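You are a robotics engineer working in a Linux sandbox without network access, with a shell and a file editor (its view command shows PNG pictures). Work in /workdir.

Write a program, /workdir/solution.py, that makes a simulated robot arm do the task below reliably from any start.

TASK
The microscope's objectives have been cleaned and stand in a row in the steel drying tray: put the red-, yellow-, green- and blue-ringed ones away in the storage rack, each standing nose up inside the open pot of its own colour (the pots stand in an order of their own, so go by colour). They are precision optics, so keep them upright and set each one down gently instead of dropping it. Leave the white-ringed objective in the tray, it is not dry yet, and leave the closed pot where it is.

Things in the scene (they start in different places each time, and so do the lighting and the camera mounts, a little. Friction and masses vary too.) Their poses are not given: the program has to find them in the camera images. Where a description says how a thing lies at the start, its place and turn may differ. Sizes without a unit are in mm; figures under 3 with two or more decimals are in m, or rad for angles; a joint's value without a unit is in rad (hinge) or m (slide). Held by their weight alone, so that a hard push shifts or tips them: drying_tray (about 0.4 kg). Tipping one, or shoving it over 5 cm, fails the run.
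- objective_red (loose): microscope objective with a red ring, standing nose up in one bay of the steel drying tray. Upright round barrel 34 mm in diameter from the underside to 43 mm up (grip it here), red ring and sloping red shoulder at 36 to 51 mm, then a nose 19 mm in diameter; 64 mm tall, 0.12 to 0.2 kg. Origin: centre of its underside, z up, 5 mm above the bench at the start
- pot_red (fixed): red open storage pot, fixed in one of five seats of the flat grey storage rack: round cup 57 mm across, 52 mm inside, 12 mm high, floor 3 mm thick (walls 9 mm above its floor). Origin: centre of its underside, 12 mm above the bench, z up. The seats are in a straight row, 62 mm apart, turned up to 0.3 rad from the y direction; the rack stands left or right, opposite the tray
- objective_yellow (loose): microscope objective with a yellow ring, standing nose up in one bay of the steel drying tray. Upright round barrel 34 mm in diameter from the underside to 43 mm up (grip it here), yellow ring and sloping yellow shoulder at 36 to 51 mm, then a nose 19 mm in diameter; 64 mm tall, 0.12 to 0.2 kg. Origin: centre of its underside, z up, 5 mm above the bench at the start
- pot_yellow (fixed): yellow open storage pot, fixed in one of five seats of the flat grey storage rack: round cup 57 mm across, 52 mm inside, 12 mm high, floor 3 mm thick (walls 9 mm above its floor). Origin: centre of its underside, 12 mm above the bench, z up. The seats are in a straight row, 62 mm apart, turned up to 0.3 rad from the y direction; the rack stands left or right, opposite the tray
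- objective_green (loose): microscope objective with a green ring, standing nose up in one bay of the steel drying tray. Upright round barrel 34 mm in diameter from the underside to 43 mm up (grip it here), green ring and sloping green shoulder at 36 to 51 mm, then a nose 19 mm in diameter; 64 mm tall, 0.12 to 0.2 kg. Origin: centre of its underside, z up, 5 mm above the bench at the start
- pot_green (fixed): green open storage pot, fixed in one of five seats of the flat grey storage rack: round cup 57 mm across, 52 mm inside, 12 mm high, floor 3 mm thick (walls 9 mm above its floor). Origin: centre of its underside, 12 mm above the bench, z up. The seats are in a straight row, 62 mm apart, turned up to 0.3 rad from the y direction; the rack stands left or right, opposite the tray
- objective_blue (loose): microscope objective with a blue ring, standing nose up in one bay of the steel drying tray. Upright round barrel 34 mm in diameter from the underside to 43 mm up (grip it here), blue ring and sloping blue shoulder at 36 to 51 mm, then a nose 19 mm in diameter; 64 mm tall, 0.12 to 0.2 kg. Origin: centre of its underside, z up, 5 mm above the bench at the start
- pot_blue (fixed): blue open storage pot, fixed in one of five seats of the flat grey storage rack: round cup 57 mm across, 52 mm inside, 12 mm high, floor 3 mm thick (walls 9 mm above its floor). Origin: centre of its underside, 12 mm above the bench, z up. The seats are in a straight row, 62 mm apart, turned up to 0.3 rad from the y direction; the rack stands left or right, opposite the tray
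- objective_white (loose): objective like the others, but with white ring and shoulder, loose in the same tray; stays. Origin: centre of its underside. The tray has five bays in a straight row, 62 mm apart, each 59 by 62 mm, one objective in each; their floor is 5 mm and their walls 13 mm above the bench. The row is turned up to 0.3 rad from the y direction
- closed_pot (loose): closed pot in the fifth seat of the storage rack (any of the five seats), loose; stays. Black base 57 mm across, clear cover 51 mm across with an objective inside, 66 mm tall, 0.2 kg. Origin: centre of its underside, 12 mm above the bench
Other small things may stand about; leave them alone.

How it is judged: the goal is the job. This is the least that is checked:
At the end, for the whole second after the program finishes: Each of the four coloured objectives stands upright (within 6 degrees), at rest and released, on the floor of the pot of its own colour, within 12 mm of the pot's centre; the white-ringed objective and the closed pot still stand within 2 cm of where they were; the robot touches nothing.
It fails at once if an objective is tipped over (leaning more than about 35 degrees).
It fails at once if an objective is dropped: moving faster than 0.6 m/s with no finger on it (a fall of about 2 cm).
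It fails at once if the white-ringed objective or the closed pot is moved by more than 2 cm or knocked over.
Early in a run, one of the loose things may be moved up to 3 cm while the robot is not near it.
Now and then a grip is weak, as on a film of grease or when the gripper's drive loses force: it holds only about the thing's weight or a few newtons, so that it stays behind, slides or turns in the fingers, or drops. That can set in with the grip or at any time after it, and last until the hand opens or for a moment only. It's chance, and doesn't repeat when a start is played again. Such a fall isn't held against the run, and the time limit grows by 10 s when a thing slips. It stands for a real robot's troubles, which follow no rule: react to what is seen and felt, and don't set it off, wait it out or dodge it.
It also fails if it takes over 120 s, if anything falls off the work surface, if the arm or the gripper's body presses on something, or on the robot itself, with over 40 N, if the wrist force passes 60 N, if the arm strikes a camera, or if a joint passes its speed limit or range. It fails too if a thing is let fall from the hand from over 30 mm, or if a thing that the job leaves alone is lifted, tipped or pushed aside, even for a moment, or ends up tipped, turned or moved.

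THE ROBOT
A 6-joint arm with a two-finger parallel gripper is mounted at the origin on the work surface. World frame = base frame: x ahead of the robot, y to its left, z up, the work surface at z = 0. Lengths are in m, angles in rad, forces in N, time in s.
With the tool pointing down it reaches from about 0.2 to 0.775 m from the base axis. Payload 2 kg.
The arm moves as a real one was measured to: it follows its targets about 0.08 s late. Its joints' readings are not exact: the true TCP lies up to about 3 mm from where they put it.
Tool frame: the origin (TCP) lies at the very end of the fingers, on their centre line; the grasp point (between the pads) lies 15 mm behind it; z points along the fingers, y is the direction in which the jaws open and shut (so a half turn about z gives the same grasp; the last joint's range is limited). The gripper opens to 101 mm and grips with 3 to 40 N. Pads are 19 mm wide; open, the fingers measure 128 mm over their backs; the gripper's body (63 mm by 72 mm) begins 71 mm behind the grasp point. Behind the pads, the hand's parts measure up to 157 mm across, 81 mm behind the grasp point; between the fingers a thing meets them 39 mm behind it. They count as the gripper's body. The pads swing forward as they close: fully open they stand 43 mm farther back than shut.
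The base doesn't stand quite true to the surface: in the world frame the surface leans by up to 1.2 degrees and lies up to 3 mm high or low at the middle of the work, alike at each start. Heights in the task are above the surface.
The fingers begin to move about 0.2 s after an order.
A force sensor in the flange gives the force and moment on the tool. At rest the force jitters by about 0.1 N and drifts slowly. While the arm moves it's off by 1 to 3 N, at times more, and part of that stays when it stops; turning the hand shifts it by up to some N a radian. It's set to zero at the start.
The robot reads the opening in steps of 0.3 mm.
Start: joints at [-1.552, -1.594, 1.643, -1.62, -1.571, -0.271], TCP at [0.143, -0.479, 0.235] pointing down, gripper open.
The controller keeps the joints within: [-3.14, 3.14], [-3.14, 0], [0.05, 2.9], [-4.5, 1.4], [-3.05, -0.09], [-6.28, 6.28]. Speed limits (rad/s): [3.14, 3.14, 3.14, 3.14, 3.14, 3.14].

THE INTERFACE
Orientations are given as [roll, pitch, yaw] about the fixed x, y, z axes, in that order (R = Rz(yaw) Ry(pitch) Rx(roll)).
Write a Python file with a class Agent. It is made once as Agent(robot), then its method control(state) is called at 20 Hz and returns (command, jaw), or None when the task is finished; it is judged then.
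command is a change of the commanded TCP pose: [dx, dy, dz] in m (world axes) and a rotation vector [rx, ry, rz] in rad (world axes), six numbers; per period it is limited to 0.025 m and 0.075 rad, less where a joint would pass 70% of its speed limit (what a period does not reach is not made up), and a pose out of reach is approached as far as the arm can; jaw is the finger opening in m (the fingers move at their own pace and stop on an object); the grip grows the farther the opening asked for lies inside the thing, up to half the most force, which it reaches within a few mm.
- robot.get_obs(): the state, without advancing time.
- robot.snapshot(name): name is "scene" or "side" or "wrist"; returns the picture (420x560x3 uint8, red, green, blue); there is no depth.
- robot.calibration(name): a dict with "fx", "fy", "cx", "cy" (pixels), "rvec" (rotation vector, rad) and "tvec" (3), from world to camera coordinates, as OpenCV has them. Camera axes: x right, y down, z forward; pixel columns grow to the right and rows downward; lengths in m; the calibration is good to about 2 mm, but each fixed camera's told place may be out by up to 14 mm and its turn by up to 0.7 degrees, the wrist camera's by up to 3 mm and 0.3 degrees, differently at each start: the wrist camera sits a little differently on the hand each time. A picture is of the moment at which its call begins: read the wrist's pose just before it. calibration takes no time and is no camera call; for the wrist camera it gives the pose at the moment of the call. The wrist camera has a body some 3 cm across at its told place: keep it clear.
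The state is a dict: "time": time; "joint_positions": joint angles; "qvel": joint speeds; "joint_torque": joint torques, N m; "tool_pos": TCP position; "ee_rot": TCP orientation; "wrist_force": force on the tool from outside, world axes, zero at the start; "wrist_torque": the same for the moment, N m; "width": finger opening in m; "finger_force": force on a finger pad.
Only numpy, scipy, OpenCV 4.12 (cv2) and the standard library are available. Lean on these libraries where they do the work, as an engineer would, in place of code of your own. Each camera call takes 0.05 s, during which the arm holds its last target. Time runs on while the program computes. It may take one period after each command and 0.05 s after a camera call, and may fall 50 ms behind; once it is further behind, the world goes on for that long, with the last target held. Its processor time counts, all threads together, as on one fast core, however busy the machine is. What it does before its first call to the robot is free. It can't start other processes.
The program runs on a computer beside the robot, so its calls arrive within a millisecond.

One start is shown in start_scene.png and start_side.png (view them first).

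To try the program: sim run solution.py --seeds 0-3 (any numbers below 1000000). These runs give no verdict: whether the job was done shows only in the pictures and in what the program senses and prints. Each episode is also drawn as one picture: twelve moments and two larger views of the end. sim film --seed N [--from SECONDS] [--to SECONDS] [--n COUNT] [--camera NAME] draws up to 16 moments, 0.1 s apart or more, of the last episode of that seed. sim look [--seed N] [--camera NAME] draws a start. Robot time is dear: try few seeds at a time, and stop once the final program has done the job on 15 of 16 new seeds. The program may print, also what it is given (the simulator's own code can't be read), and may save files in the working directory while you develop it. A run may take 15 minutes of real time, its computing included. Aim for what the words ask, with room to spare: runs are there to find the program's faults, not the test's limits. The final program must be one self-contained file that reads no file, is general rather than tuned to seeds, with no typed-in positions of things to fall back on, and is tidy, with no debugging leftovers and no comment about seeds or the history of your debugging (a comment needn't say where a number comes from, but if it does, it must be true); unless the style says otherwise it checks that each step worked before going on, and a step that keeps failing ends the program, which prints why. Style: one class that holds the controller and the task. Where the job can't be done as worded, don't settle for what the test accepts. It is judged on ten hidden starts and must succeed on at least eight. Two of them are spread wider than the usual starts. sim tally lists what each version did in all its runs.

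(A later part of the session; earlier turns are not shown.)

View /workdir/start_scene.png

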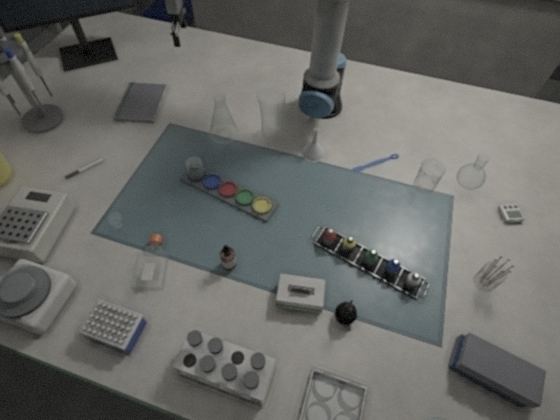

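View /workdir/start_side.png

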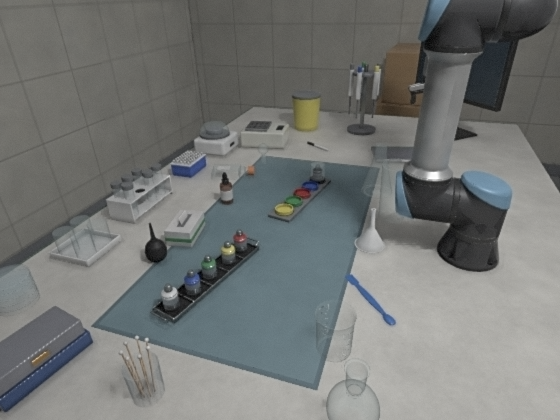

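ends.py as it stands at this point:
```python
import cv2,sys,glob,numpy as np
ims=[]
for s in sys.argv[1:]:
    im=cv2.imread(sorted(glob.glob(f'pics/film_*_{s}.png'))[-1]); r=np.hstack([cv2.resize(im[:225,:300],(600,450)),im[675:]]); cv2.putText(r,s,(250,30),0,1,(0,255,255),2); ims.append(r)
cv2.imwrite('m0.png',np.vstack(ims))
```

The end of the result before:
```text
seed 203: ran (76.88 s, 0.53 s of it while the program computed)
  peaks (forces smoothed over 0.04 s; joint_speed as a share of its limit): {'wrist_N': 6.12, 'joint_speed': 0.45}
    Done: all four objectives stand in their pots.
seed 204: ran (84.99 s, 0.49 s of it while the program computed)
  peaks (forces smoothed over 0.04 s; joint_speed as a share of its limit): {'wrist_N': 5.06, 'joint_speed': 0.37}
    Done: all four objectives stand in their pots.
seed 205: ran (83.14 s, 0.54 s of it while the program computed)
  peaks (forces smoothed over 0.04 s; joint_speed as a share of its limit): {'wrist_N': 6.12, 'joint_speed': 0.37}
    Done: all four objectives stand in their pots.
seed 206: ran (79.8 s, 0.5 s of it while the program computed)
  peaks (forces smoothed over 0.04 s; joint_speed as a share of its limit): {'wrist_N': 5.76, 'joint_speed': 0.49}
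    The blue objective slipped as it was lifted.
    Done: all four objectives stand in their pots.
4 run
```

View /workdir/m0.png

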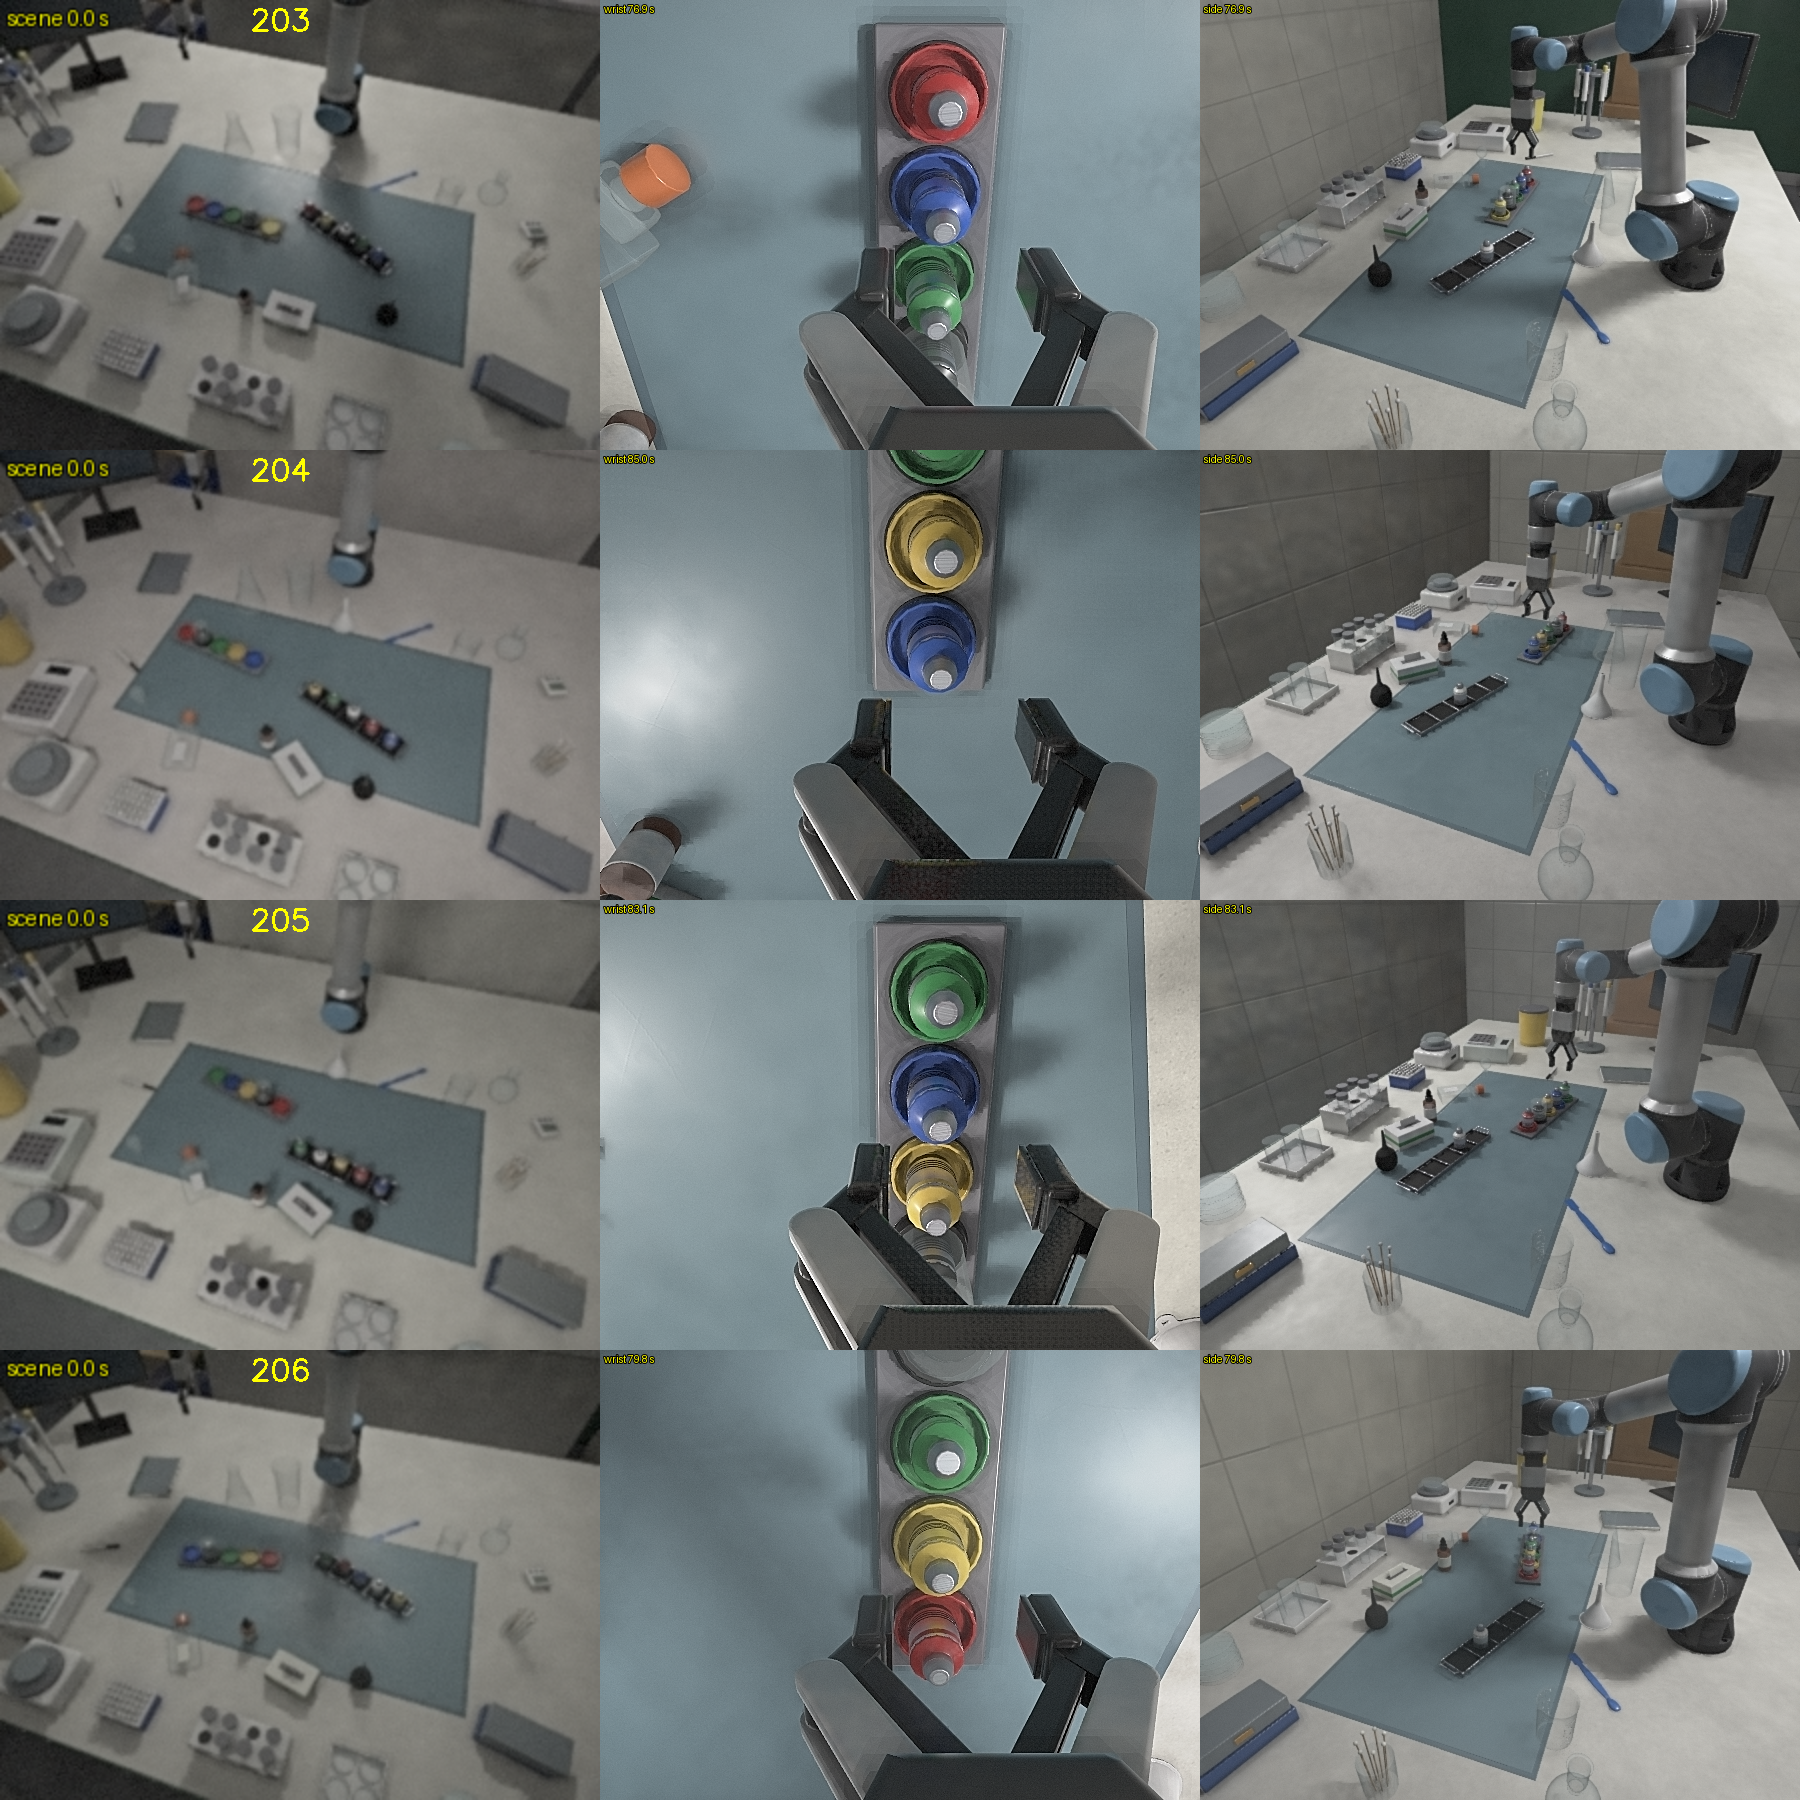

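```bash
cd /workdir; sim run solution.py --seeds 207-210 2>&1 | grep -v -e "stands in its pot" -e drawn -e printed; python3 ends.py 207 208 209 210
```

View /workdir/m0.png

```text
seed 207: ran (75.28 s, 0.57 s of it while the program computed)
  peaks (forces smoothed over 0.04 s; joint_speed as a share of its limit): {'wrist_N': 5.51, 'joint_speed': 0.37}
    Done: all four objectives stand in their pots.
seed 208: ran (82.76 s, 0.46 s of it while the program computed)
  peaks (forces smoothed over 0.04 s; joint_speed as a share of its limit): {'wrist_N': 5.41, 'joint_speed': 0.37}
    Done: all four objectives stand in their pots.
seed 209: ran (94.29 s, 0.54 s of it while the program computed)
  peaks (forces smoothed over 0.04 s; joint_speed as a share of its limit): {'wrist_N': 7.36, 'joint_speed': 0.38}
    The green objective slipped on the way.
    The green objective slipped as it was lifted.
    Done: all four objectives stand in their pots.
seed 210: ran (80.13 s, 0.58 s of it while the program computed)
  peaks (forces smoothed over 0.04 s; joint_speed as a share of its limit): {'wrist_N': 5.95, 'joint_speed': 0.4}
    Done: all four objectives stand in their pots.
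4 run
```

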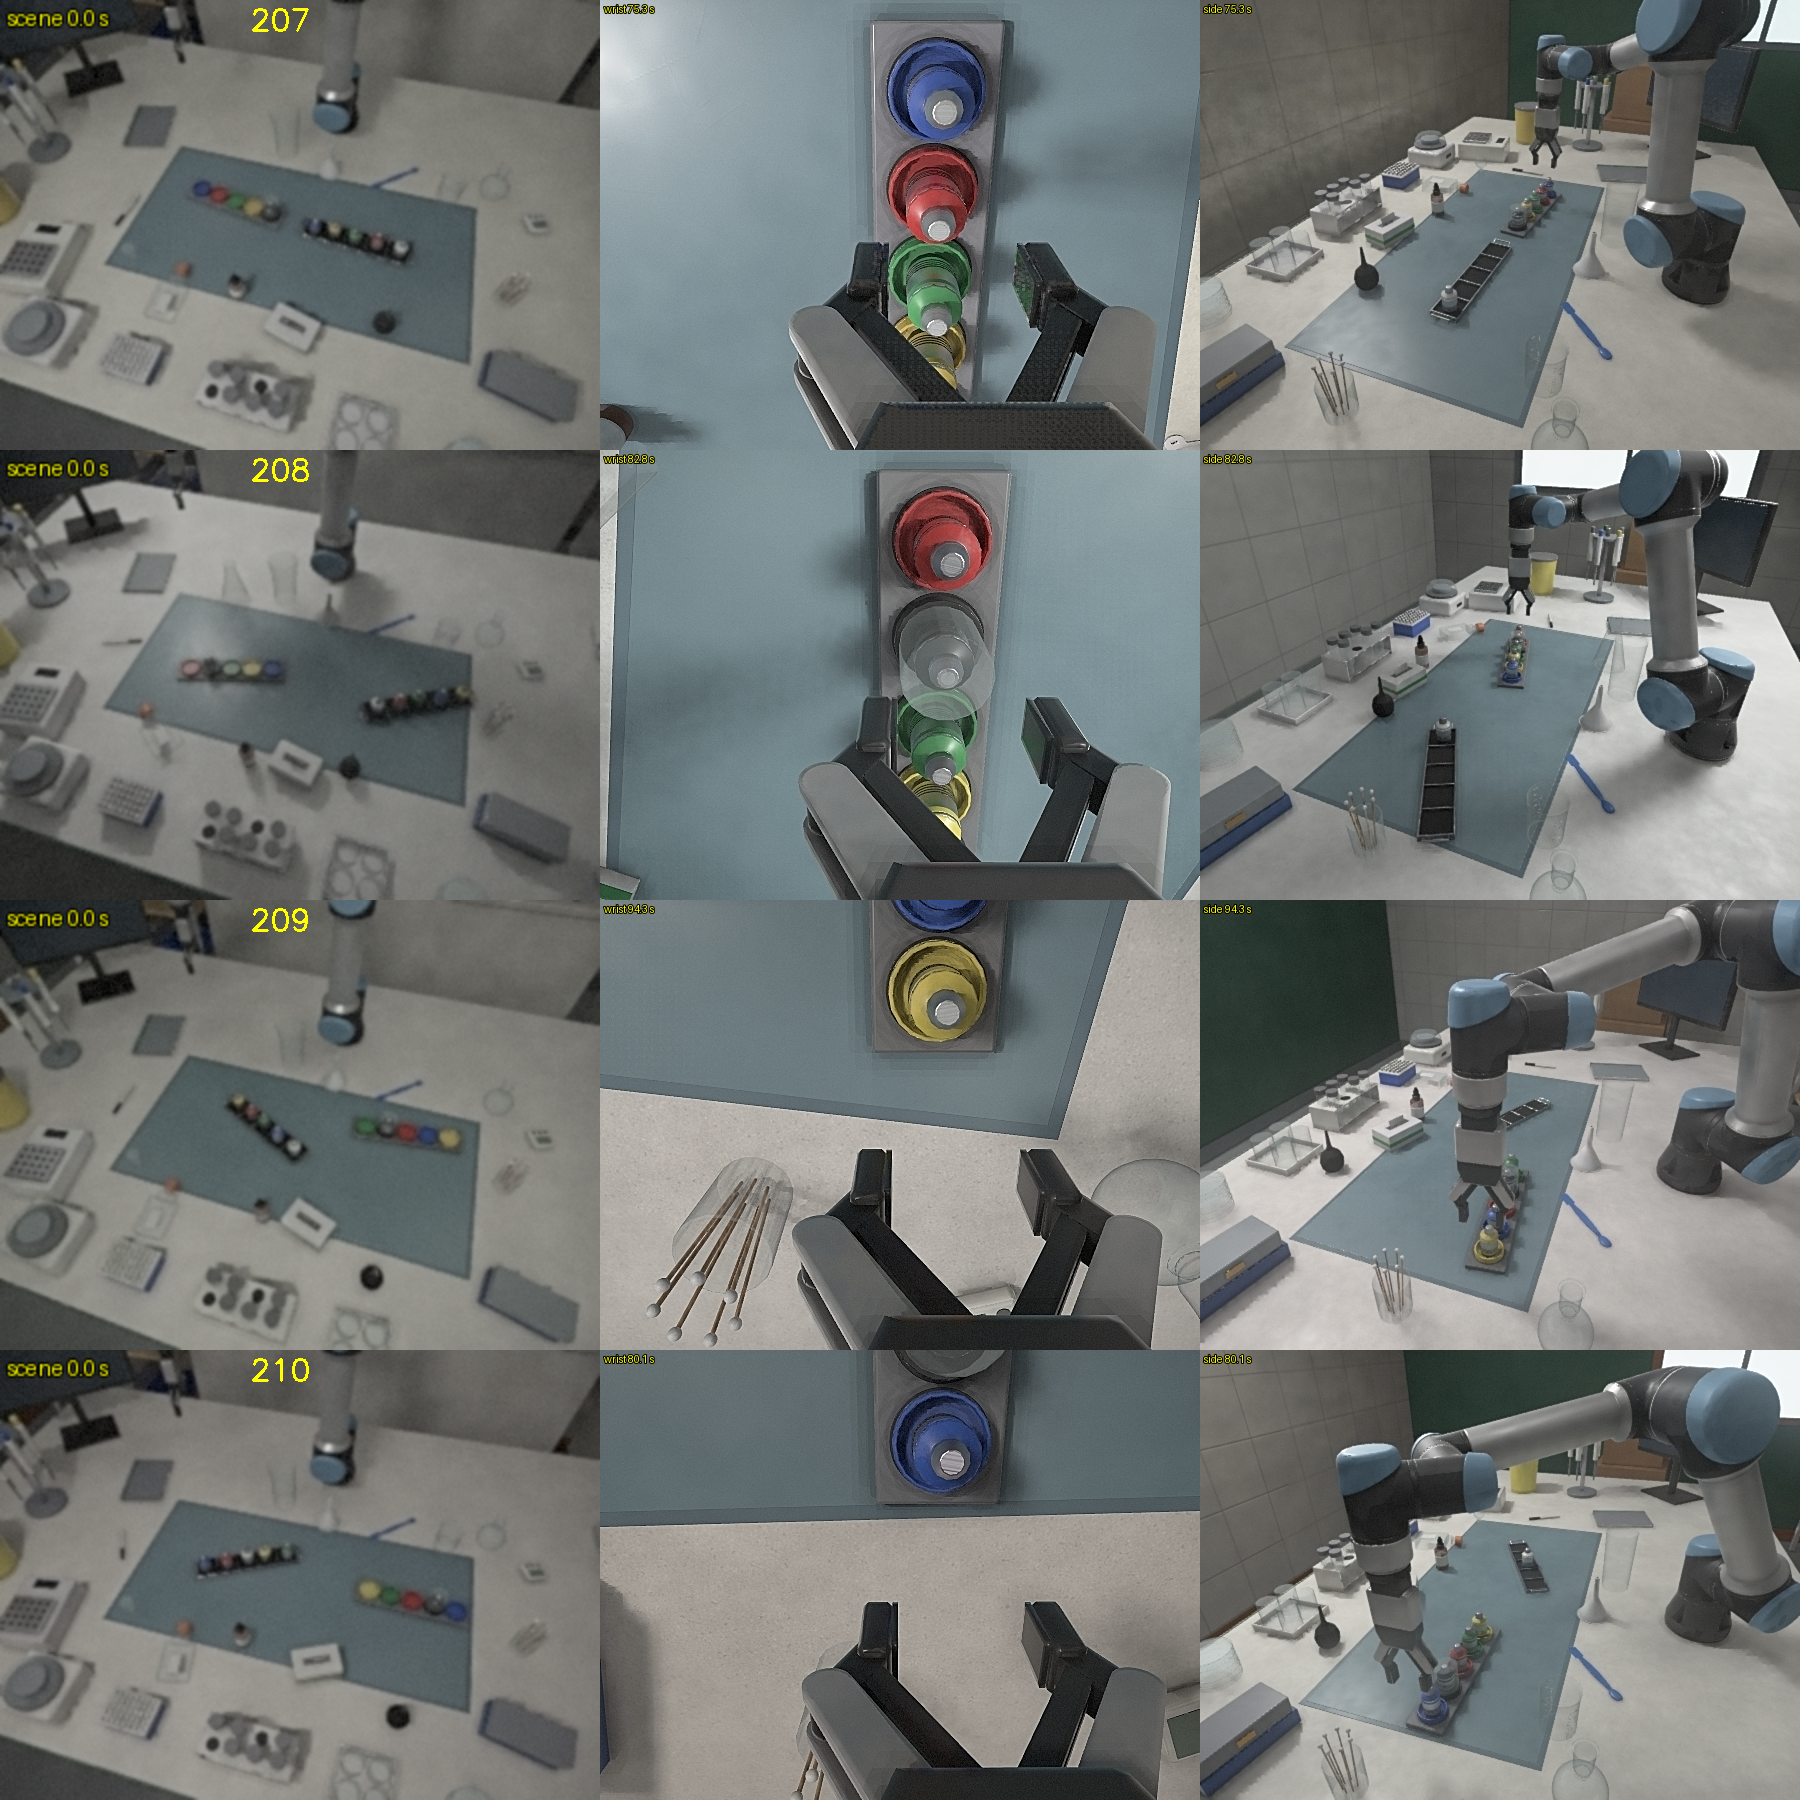

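```bash
cd /workdir; sim run solution.py --seeds 211-215 2>&1 | grep -v -e "stands in its pot" -e drawn -e printed; python3 ends.py 211 212 213 214 215; sim film --seed 209 --from 92 --to 94 --n 2 --camera scene
```

View /workdir/m0.png

```text
seed 211: ran (77.02 s, 0.57 s of it while the program computed)
  peaks (forces smoothed over 0.04 s; joint_speed as a share of its limit): {'wrist_N': 5.54, 'joint_speed': 0.37}
    Done: all four objectives stand in their pots.
seed 212: ran (80.77 s, 0.57 s of it while the program computed)
  peaks (forces smoothed over 0.04 s; joint_speed as a share of its limit): {'wrist_N': 5.31, 'joint_speed': 0.37}
    Done: all four objectives stand in their pots.
seed 213: ran (80.33 s, 0.57 s of it while the program computed)
  peaks (forces smoothed over 0.04 s; joint_speed as a share of its limit): {'wrist_N': 4.7, 'joint_speed': 0.44}
    Done: all four objectives stand in their pots.
seed 214: ran (79.1 s, 0.45 s of it while the program computed)
  peaks (forces smoothed over 0.04 s; joint_speed as a share of its limit): {'wrist_N': 5.21, 'joint_speed': 0.46}
    The red objective slipped as it was lifted.
    Done: all four objectives stand in their pots.
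seed 215: ran (84.23 s, 0.57 s of it while the program computed)
  peaks (forces smoothed over 0.04 s; joint_speed as a share of its limit): {'wrist_N': 5.09, 'joint_speed': 0.37}
    Done: all four objectives stand in their pots.
5 run
picture: /workdir/pics/part_1_209.png
```

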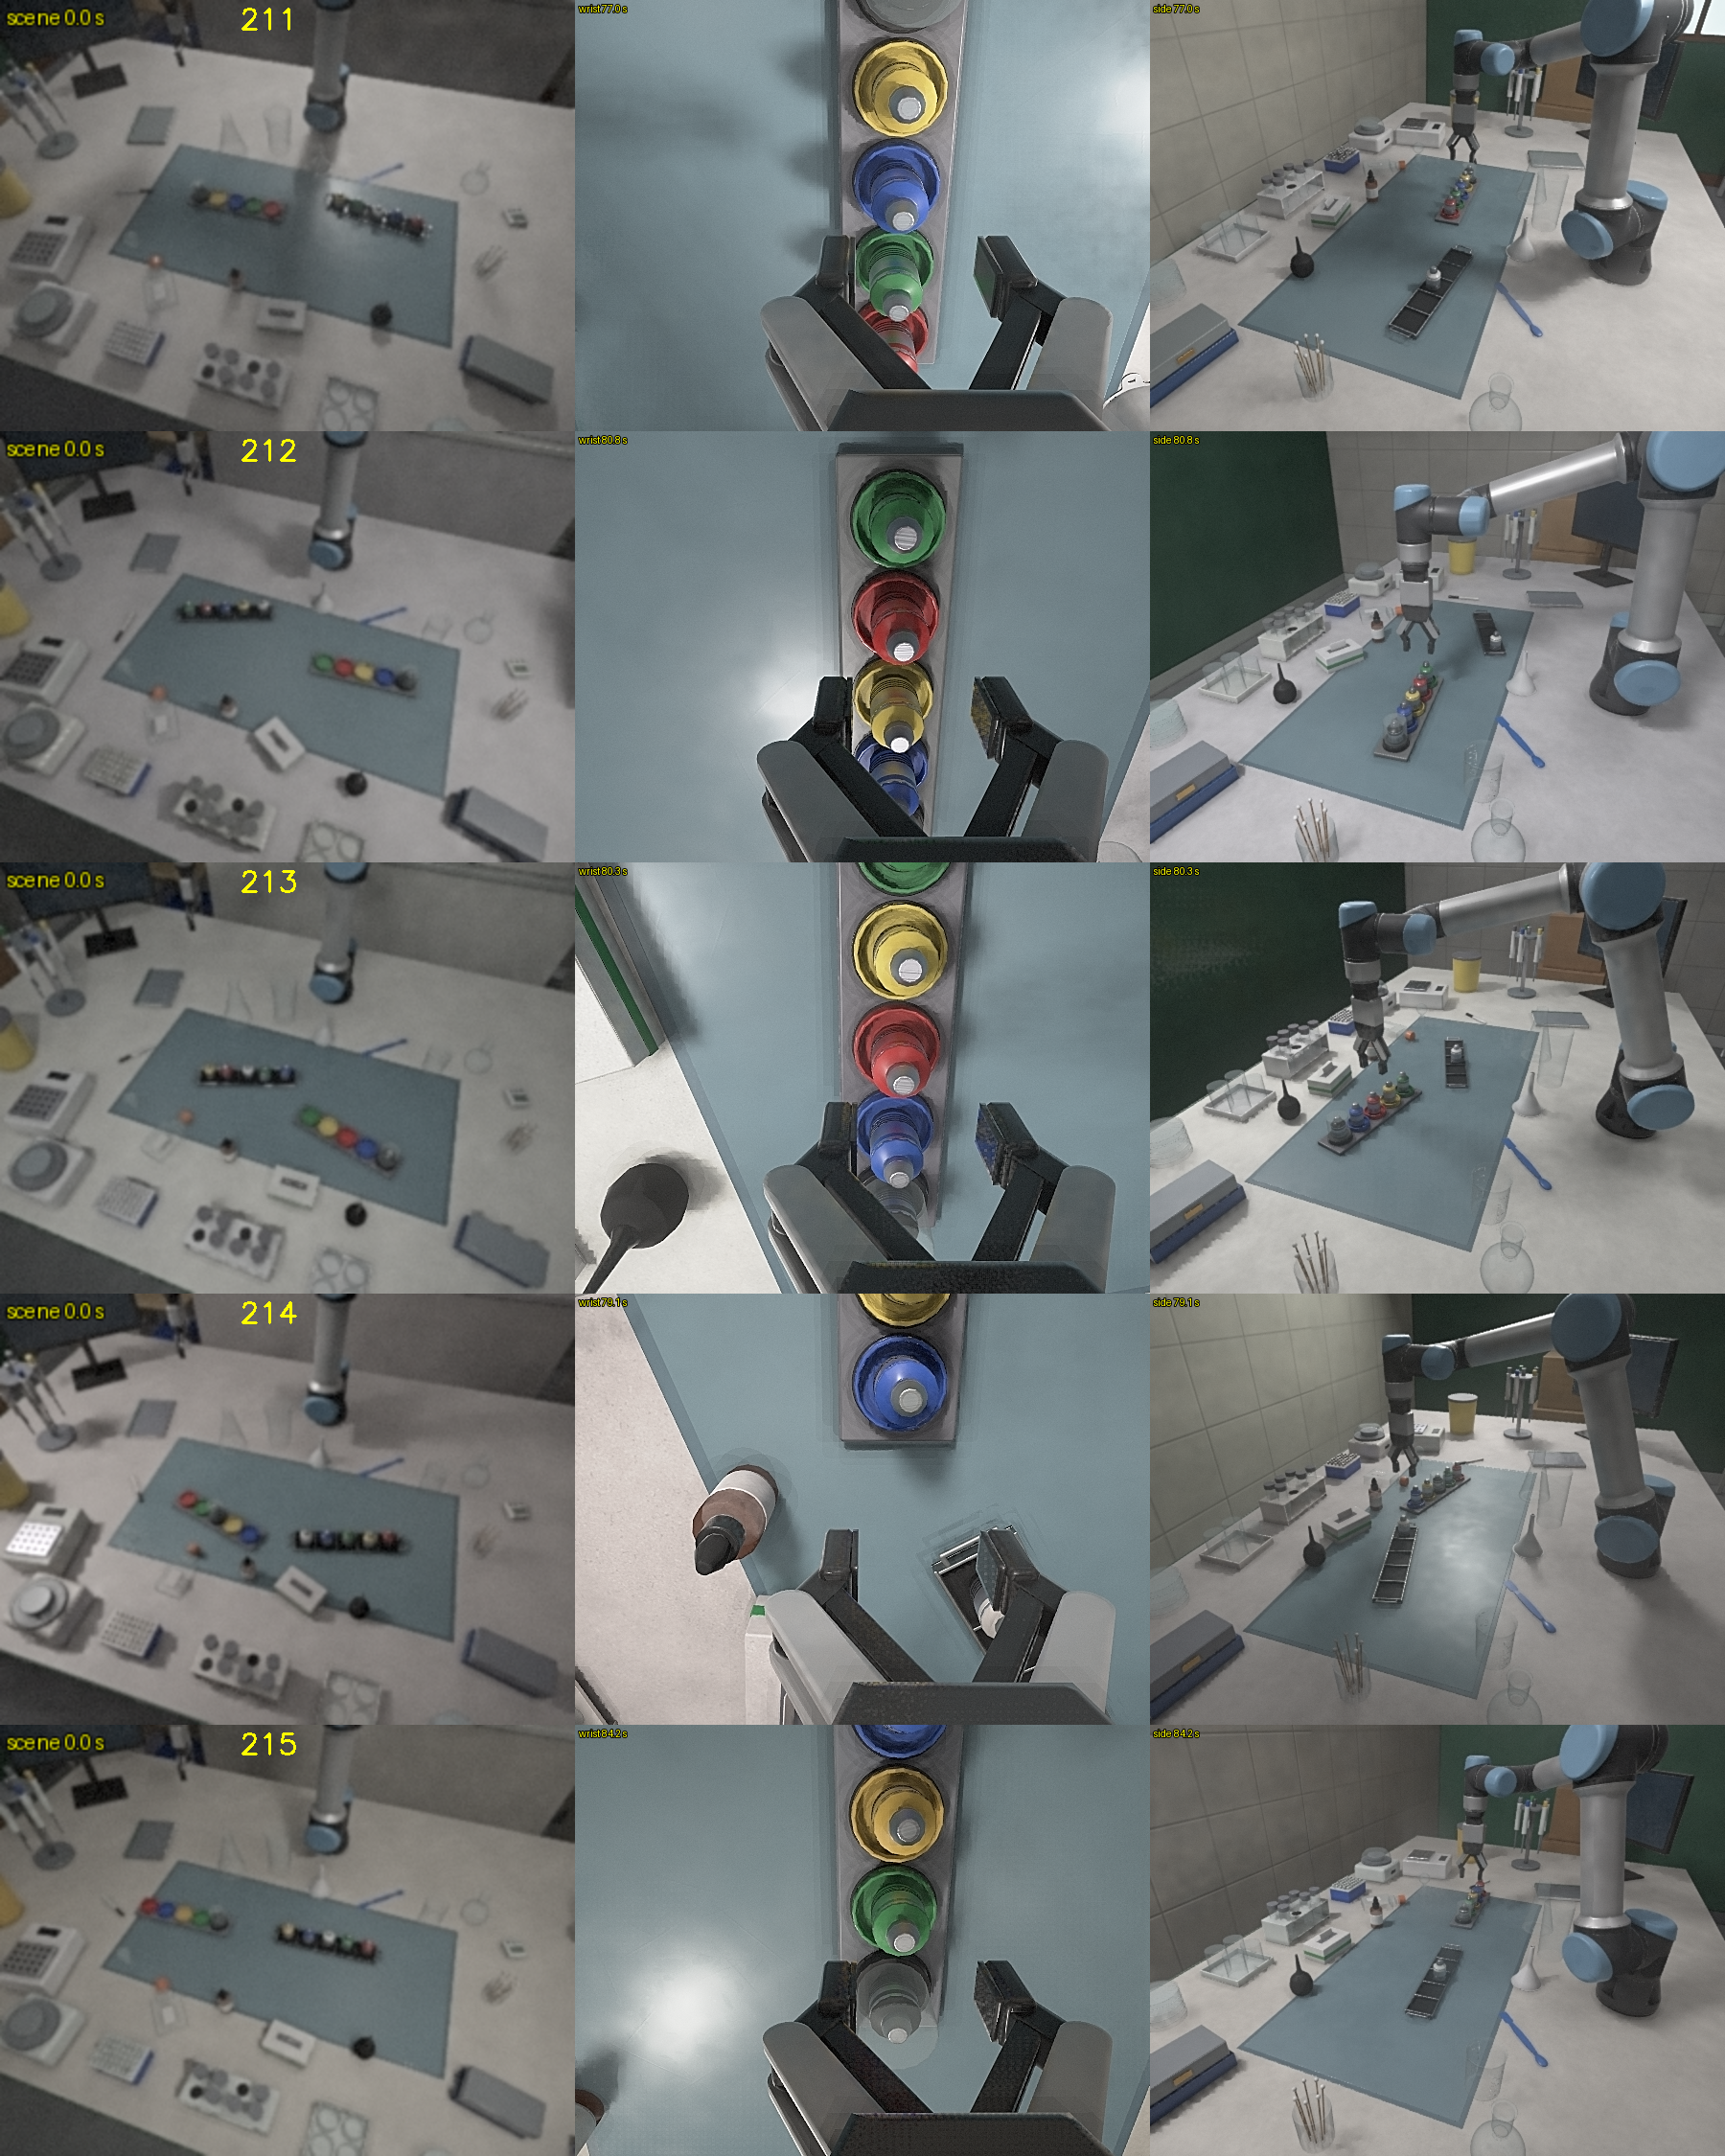

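View /workdir/pics/part_1_209.png

```bash
cd /workdir; sim tally; md5sum solution.py; grep -n -i -E "seed|debug|open\(|pickle" solution.py | grep -v is_open; wc -l solution.py; mkdir -p dev; mv an*.py probe*.py dbg*.py inj*.py ed.py ends.py m*.png data old dev/; rm -rf __pycache__; ls
```

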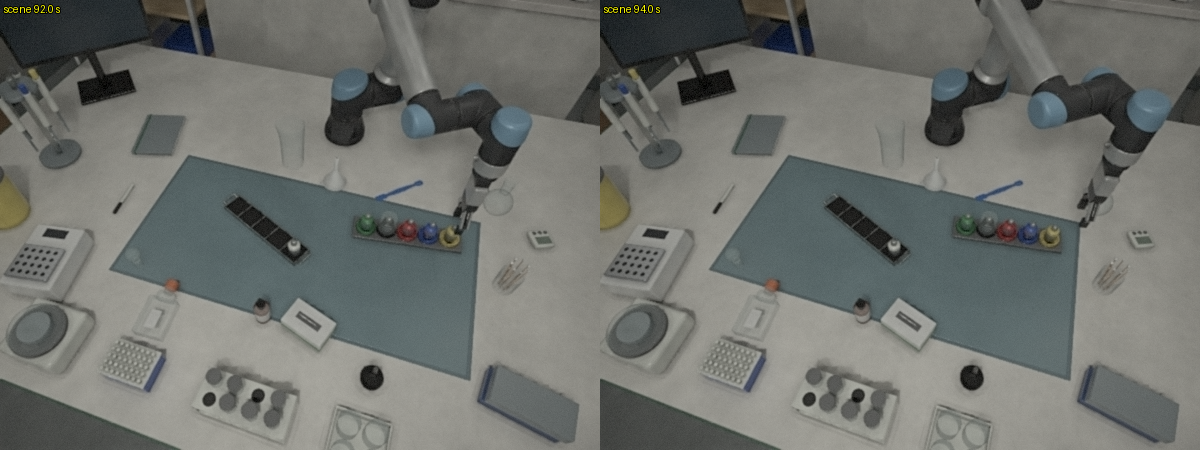

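```text
version 1, probe0.py: 2 runs, on seeds 0-1; peak wrist force 0 N, highest fall 0 mm, largest shift of a thing to be left alone 0 mm
version 2, probe1.py: 2 runs, on seeds 0-1; peak wrist force 2 N, highest fall 0 mm, largest shift of a thing to be left alone 0 mm
version 3, dbg.py: 1 runs, on seeds 0; peak wrist force 6 N, highest fall 0 mm, largest shift of a thing to be left alone 1 mm
version 4, dbg.py: 3 runs, on seeds 1-3; peak wrist force 8 N, highest fall 0 mm, largest shift of a thing to be left alone 1 mm
version 5, dbg.py: 4 runs, on seeds 0,4-6; peak wrist force 7 N, highest fall 6 mm, largest shift of a thing to be left alone 2 mm
version 6, dbg.py: 4 runs, on seeds 4,7-9; peak wrist force 6 N, highest fall 0 mm, largest shift of a thing to be left alone 1 mm
version 7, inj.py: 2 runs, on seeds 10-11; peak wrist force 20 N, highest fall 33 mm, largest shift of a thing to be left alone 0 mm
version 8, solution.py: 8 runs, on seeds 100-107; peak wrist force 7 N, highest fall 0 mm, largest shift of a thing to be left alone 1 mm
version 9, dbg.py: 1 runs, on seeds 106; peak wrist force 2 N, highest fall 0 mm, largest shift of a thing to be left alone 0 mm
version 10, solution.py as it stands: 17 runs, on seeds 106,200-215; peak wrist force 8 N, highest fall 0 mm, largest shift of a thing to be left alone 2 mm
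18e5288343e926c5c31256b6d4df8d00  solution.py
676 solution.py
dev
pics
solution.py
start_scene.png
start_side.png
```

```bash
cd /workdir; for s in 0 5 6 200 201 202 203 204 205 206 207 208 209 210 211 212 213 214 215 106; do for c in side scene; do p=$(sim film --seed $s --from 0.2 --to 200 --n 2 --camera $c | sed 's/.*: //'); cp $p dev/fl_${s}_$c.png; done; done; python3 - <<'E'
import cv2,glob,numpy as np
for c in ('side','scene'):
  T=[]
  for f in sorted(glob.glob(f'dev/fl_*_{c}.png')):
    im=cv2.imread(f); w=im.shape[1]//2; a,b=[cv2.GaussianBlur(cv2.cvtColor(x,cv2.COLOR_BGR2GRAY),(0,0),.9).astype(np.float32) for x in (im[:,:w],im[:,w:2*w])]
    d=a-b; d-=cv2.GaussianBlur(d,(0,0),5)
    t=np.clip(128+8*d,0,255).astype(np.uint8)[110:420,60:510]; t=t.copy(); cv2.putText(t,f.split('_')[1],(5,20),0,.7,255,2); T.append(t)
  cv2.imwrite(f'dev/diff_{c}.png',np.vstack([np.hstack(T[i:i+4]) for i in range(0,20,4)]))
print(im.shape)
E
```

View /workdir/dev/diff_side.png

```text
(450, 1200, 3)
```

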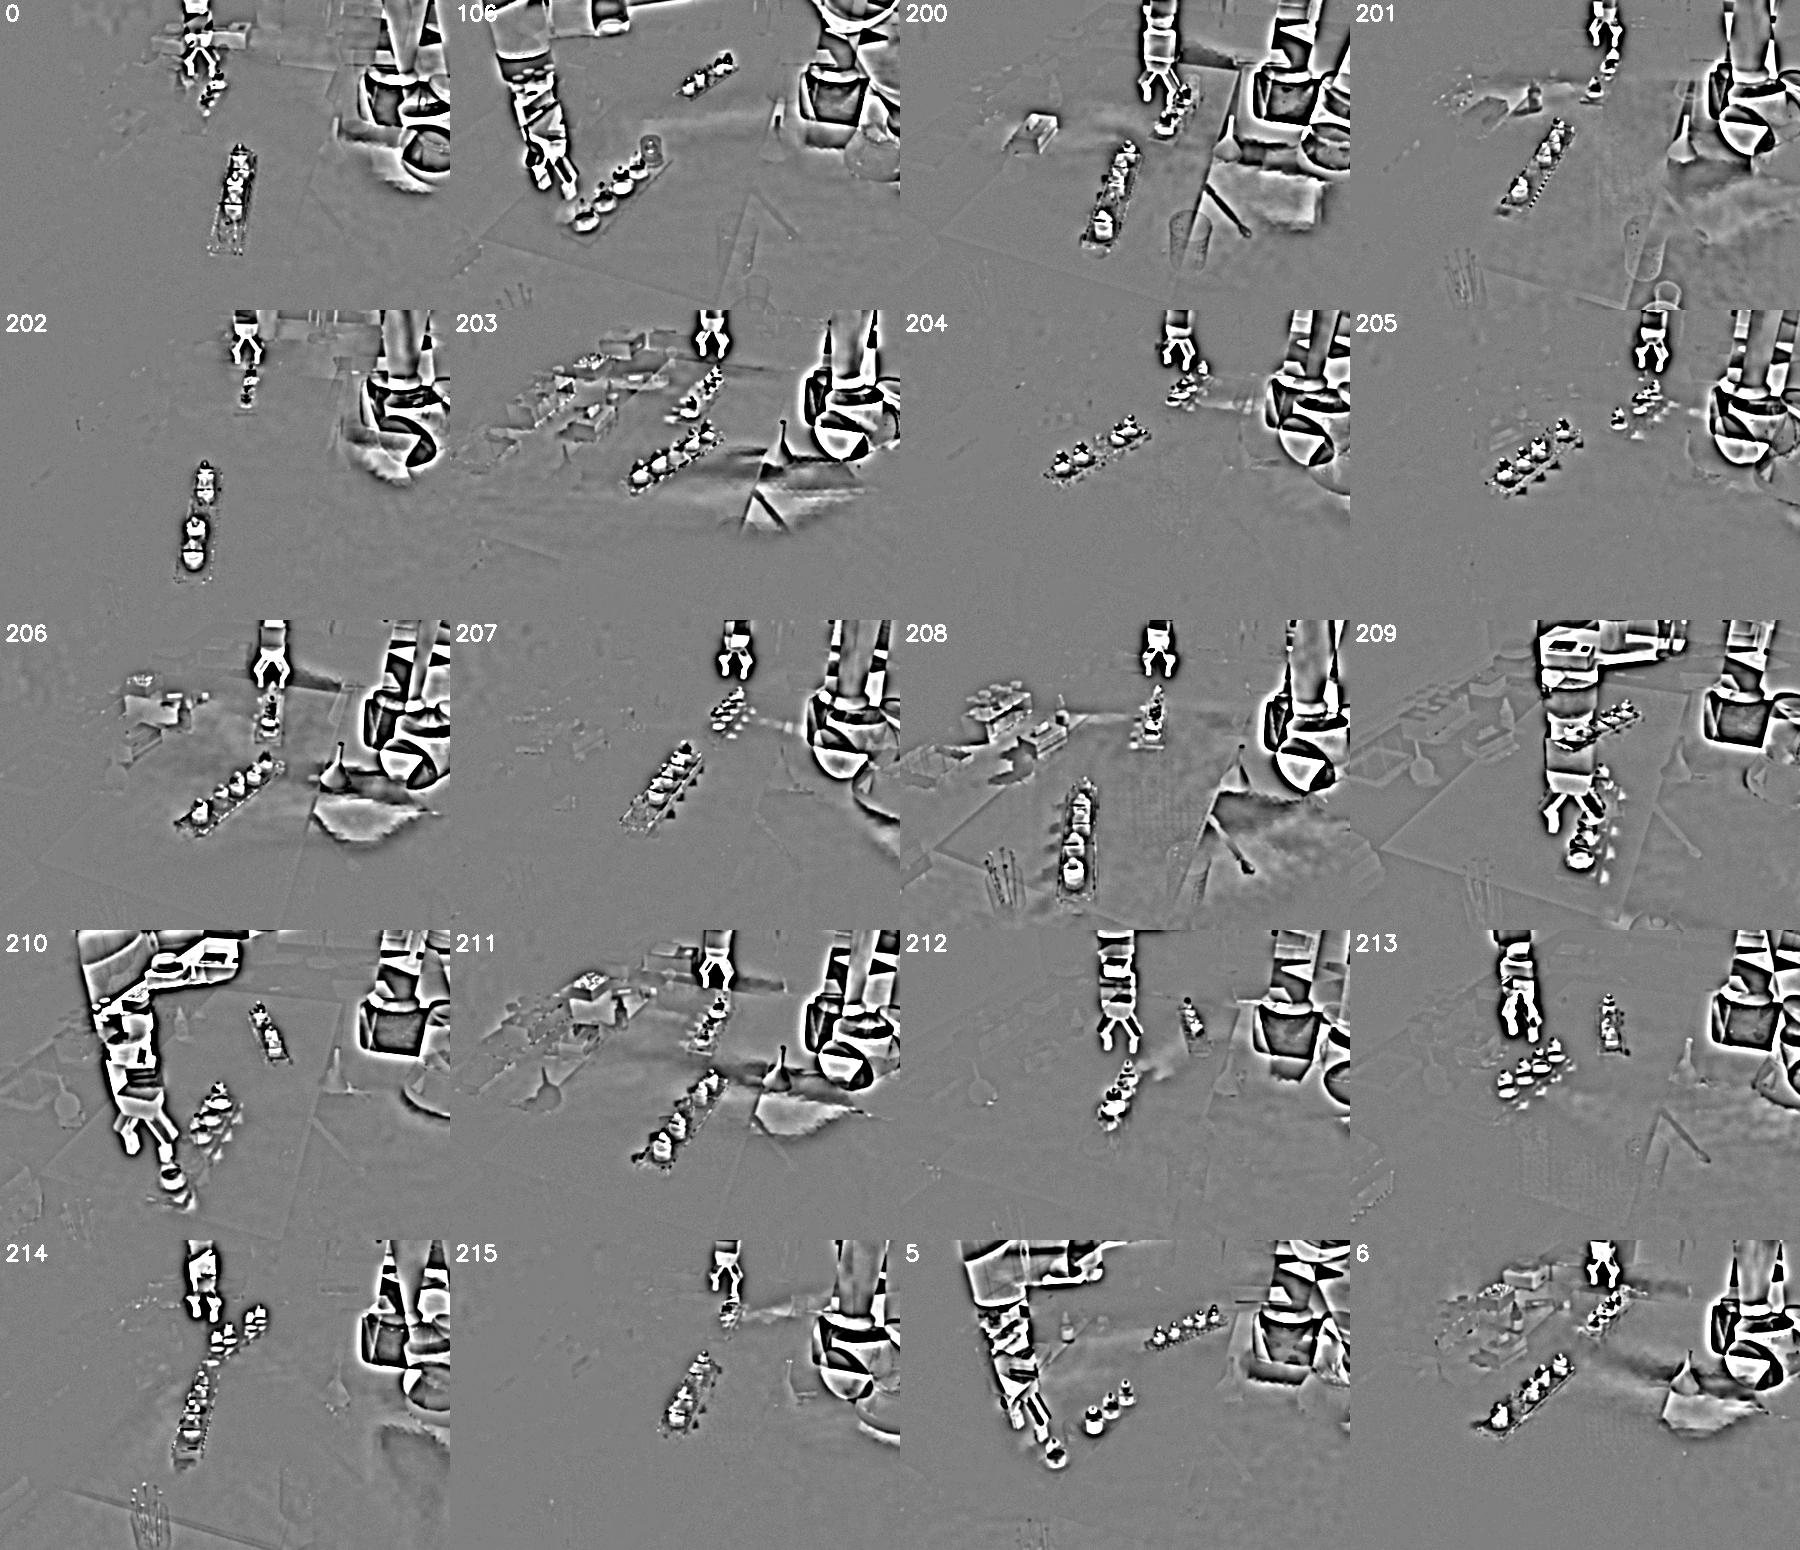

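```bash
cd /workdir; for s in 203 206; do for t in 1 6 12 18 24 30 36 42 48 54 60 66 72; do p=$(sim film --seed $s --from $t --to $((t+3)) --n 2 --camera side | sed 's/.*: //'); cp $p dev/tr_${s}_$t.png; done; done; python3 - <<'E'
import cv2,numpy as np
rows=[]
for s,(u,v) in ((203,(287,250)),(206,(281,284))):
  ref=None; o=[]; T=[]
  for t in (72,1,6,12,18,24,30,36,42,48,54,60,66):
    im=cv2.imread(f'dev/tr_{s}_{t}.png')
    for k in (0,1):
      p=cv2.resize(im[v-20:v+20,600*k+u-20:600*k+u+20],None,fx=8,fy=8,interpolation=cv2.INTER_CUBIC); g=cv2.cvtColor(p,cv2.COLOR_BGR2GRAY)
      if ref is None: ref=g[95:215,110:210]
      _,sc,_,l=cv2.minMaxLoc(cv2.matchTemplate(g,ref,cv2.TM_CCOEFF_NORMED))
      o.append((t+3*k,(l[0]-110)/8,(l[1]-95)/8,round(sc,2)))
      if k==0 and t in (1,18,36,54,72): T.append(p)
  print(s,[x for x in sorted(o) if x[3]>.8]); rows.append(np.hstack(T[1:]+T[:1]))
cv2.imwrite('dev/m.png',np.vstack(rows))
E
```

View /workdir/dev/m.png

```text
203 [(1, 0.0, 0.0, 0.94), (4, -0.125, 0.125, 0.96), (6, -0.125, 0.0, 0.96), (9, -0.125, 0.0, 0.96), (12, -0.125, 0.125, 0.95), (15, 0.0, 0.125, 0.95), (18, -0.25, 0.125, 0.93), (21, 0.0, 0.125, 0.97), (24, 0.0, 0.125, 0.96), (27, 0.0, 0.0, 0.97), (30, 0.0, 0.0, 0.96), (36, 0.0, 0.0, 0.96), (39, -0.125, 0.125, 0.97), (42, -0.125, 0.125, 0.97), (45, -0.125, 0.125, 0.97), (48, -0.125, 0.125, 0.97), (51, 0.0, 0.0, 0.98), (54, 0.0, 0.125, 0.98), (57, 0.0, 0.0, 0.98), (60, -0.125, 0.125, 0.97), (63, 0.0, 0.0, 0.98), (66, 0.0, 0.0, 0.98), (69, 0.0, 0.0, 0.99), (72, 0.0, 0.0, 1.0), (75, 0.0, 0.0, 1.0)]
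206 [(1, 0.125, -0.125, 0.97), (4, 0.0, 0.0, 0.99), (6, 0.125, -0.125, 0.93), (9, 0.125, 0.0, 0.87), (12, 0.125, 0.0, 0.92), (15, 0.0, 0.0, 0.9), (18, 0.0, -0.125, 0.93), (21, 0.0, 0.0, 0.99), (24, 0.0, 0.0, 0.99), (27, 0.125, -0.25, 0.94), (30, 0.125, -0.125, 0.92), (33, 0.125, -0.125, 0.92), (36, 0.0, -0.125, 0.93), (39, 0.0, -0.125, 0.91), (42, 0.0, -0.125, 0.96), (45, 0.125, -0.125, 0.95), (48, 0.125, -0.125, 0.95), (51, 0.0, -0.125, 0.96), (54, 0.0, -0.125, 0.97), (57, 0.125, 0.0, 0.93), (60, 0.125, 0.0, 0.94), (63, 0.125, -0.125, 0.93), (66, 0.125, -0.125, 0.95), (69, 0.125, -0.125, 0.95), (72, 0.0, 0.0, 1.0), (75, 0.0, 0.0, 0.97)]
```

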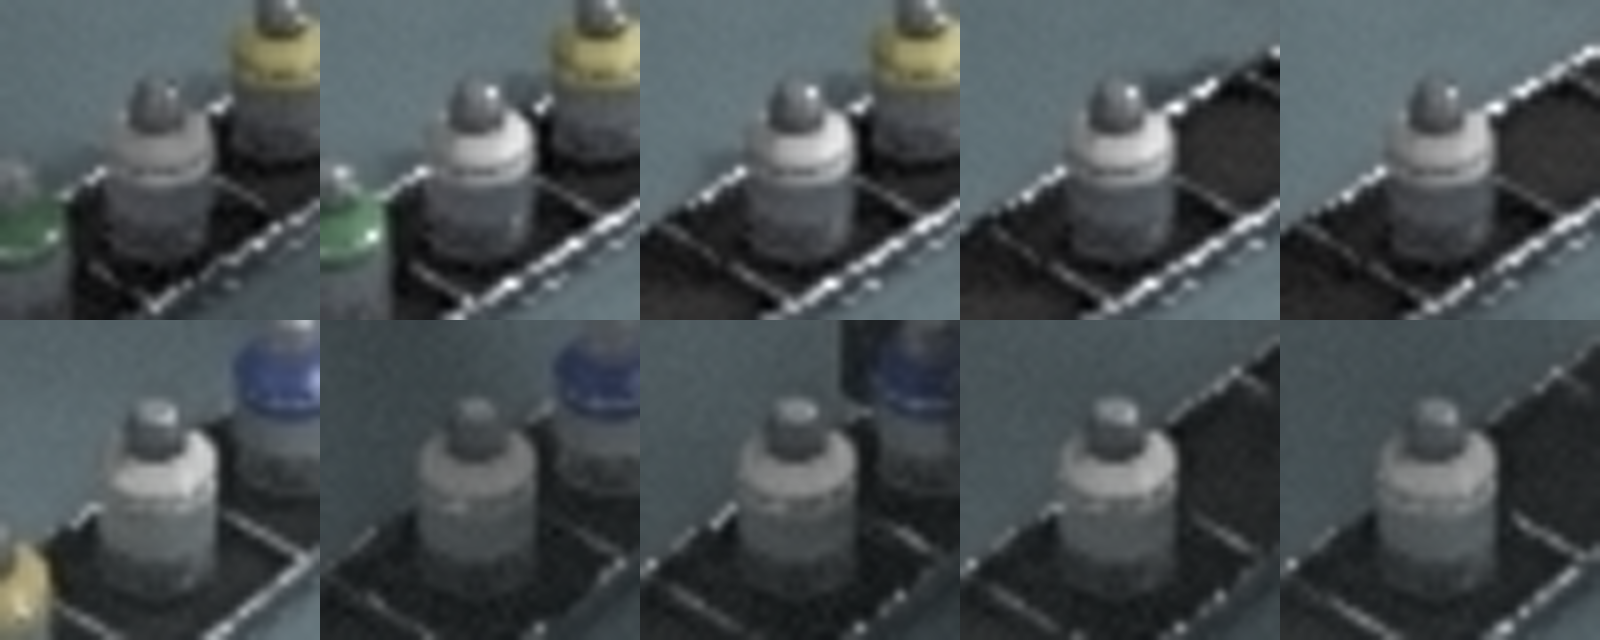

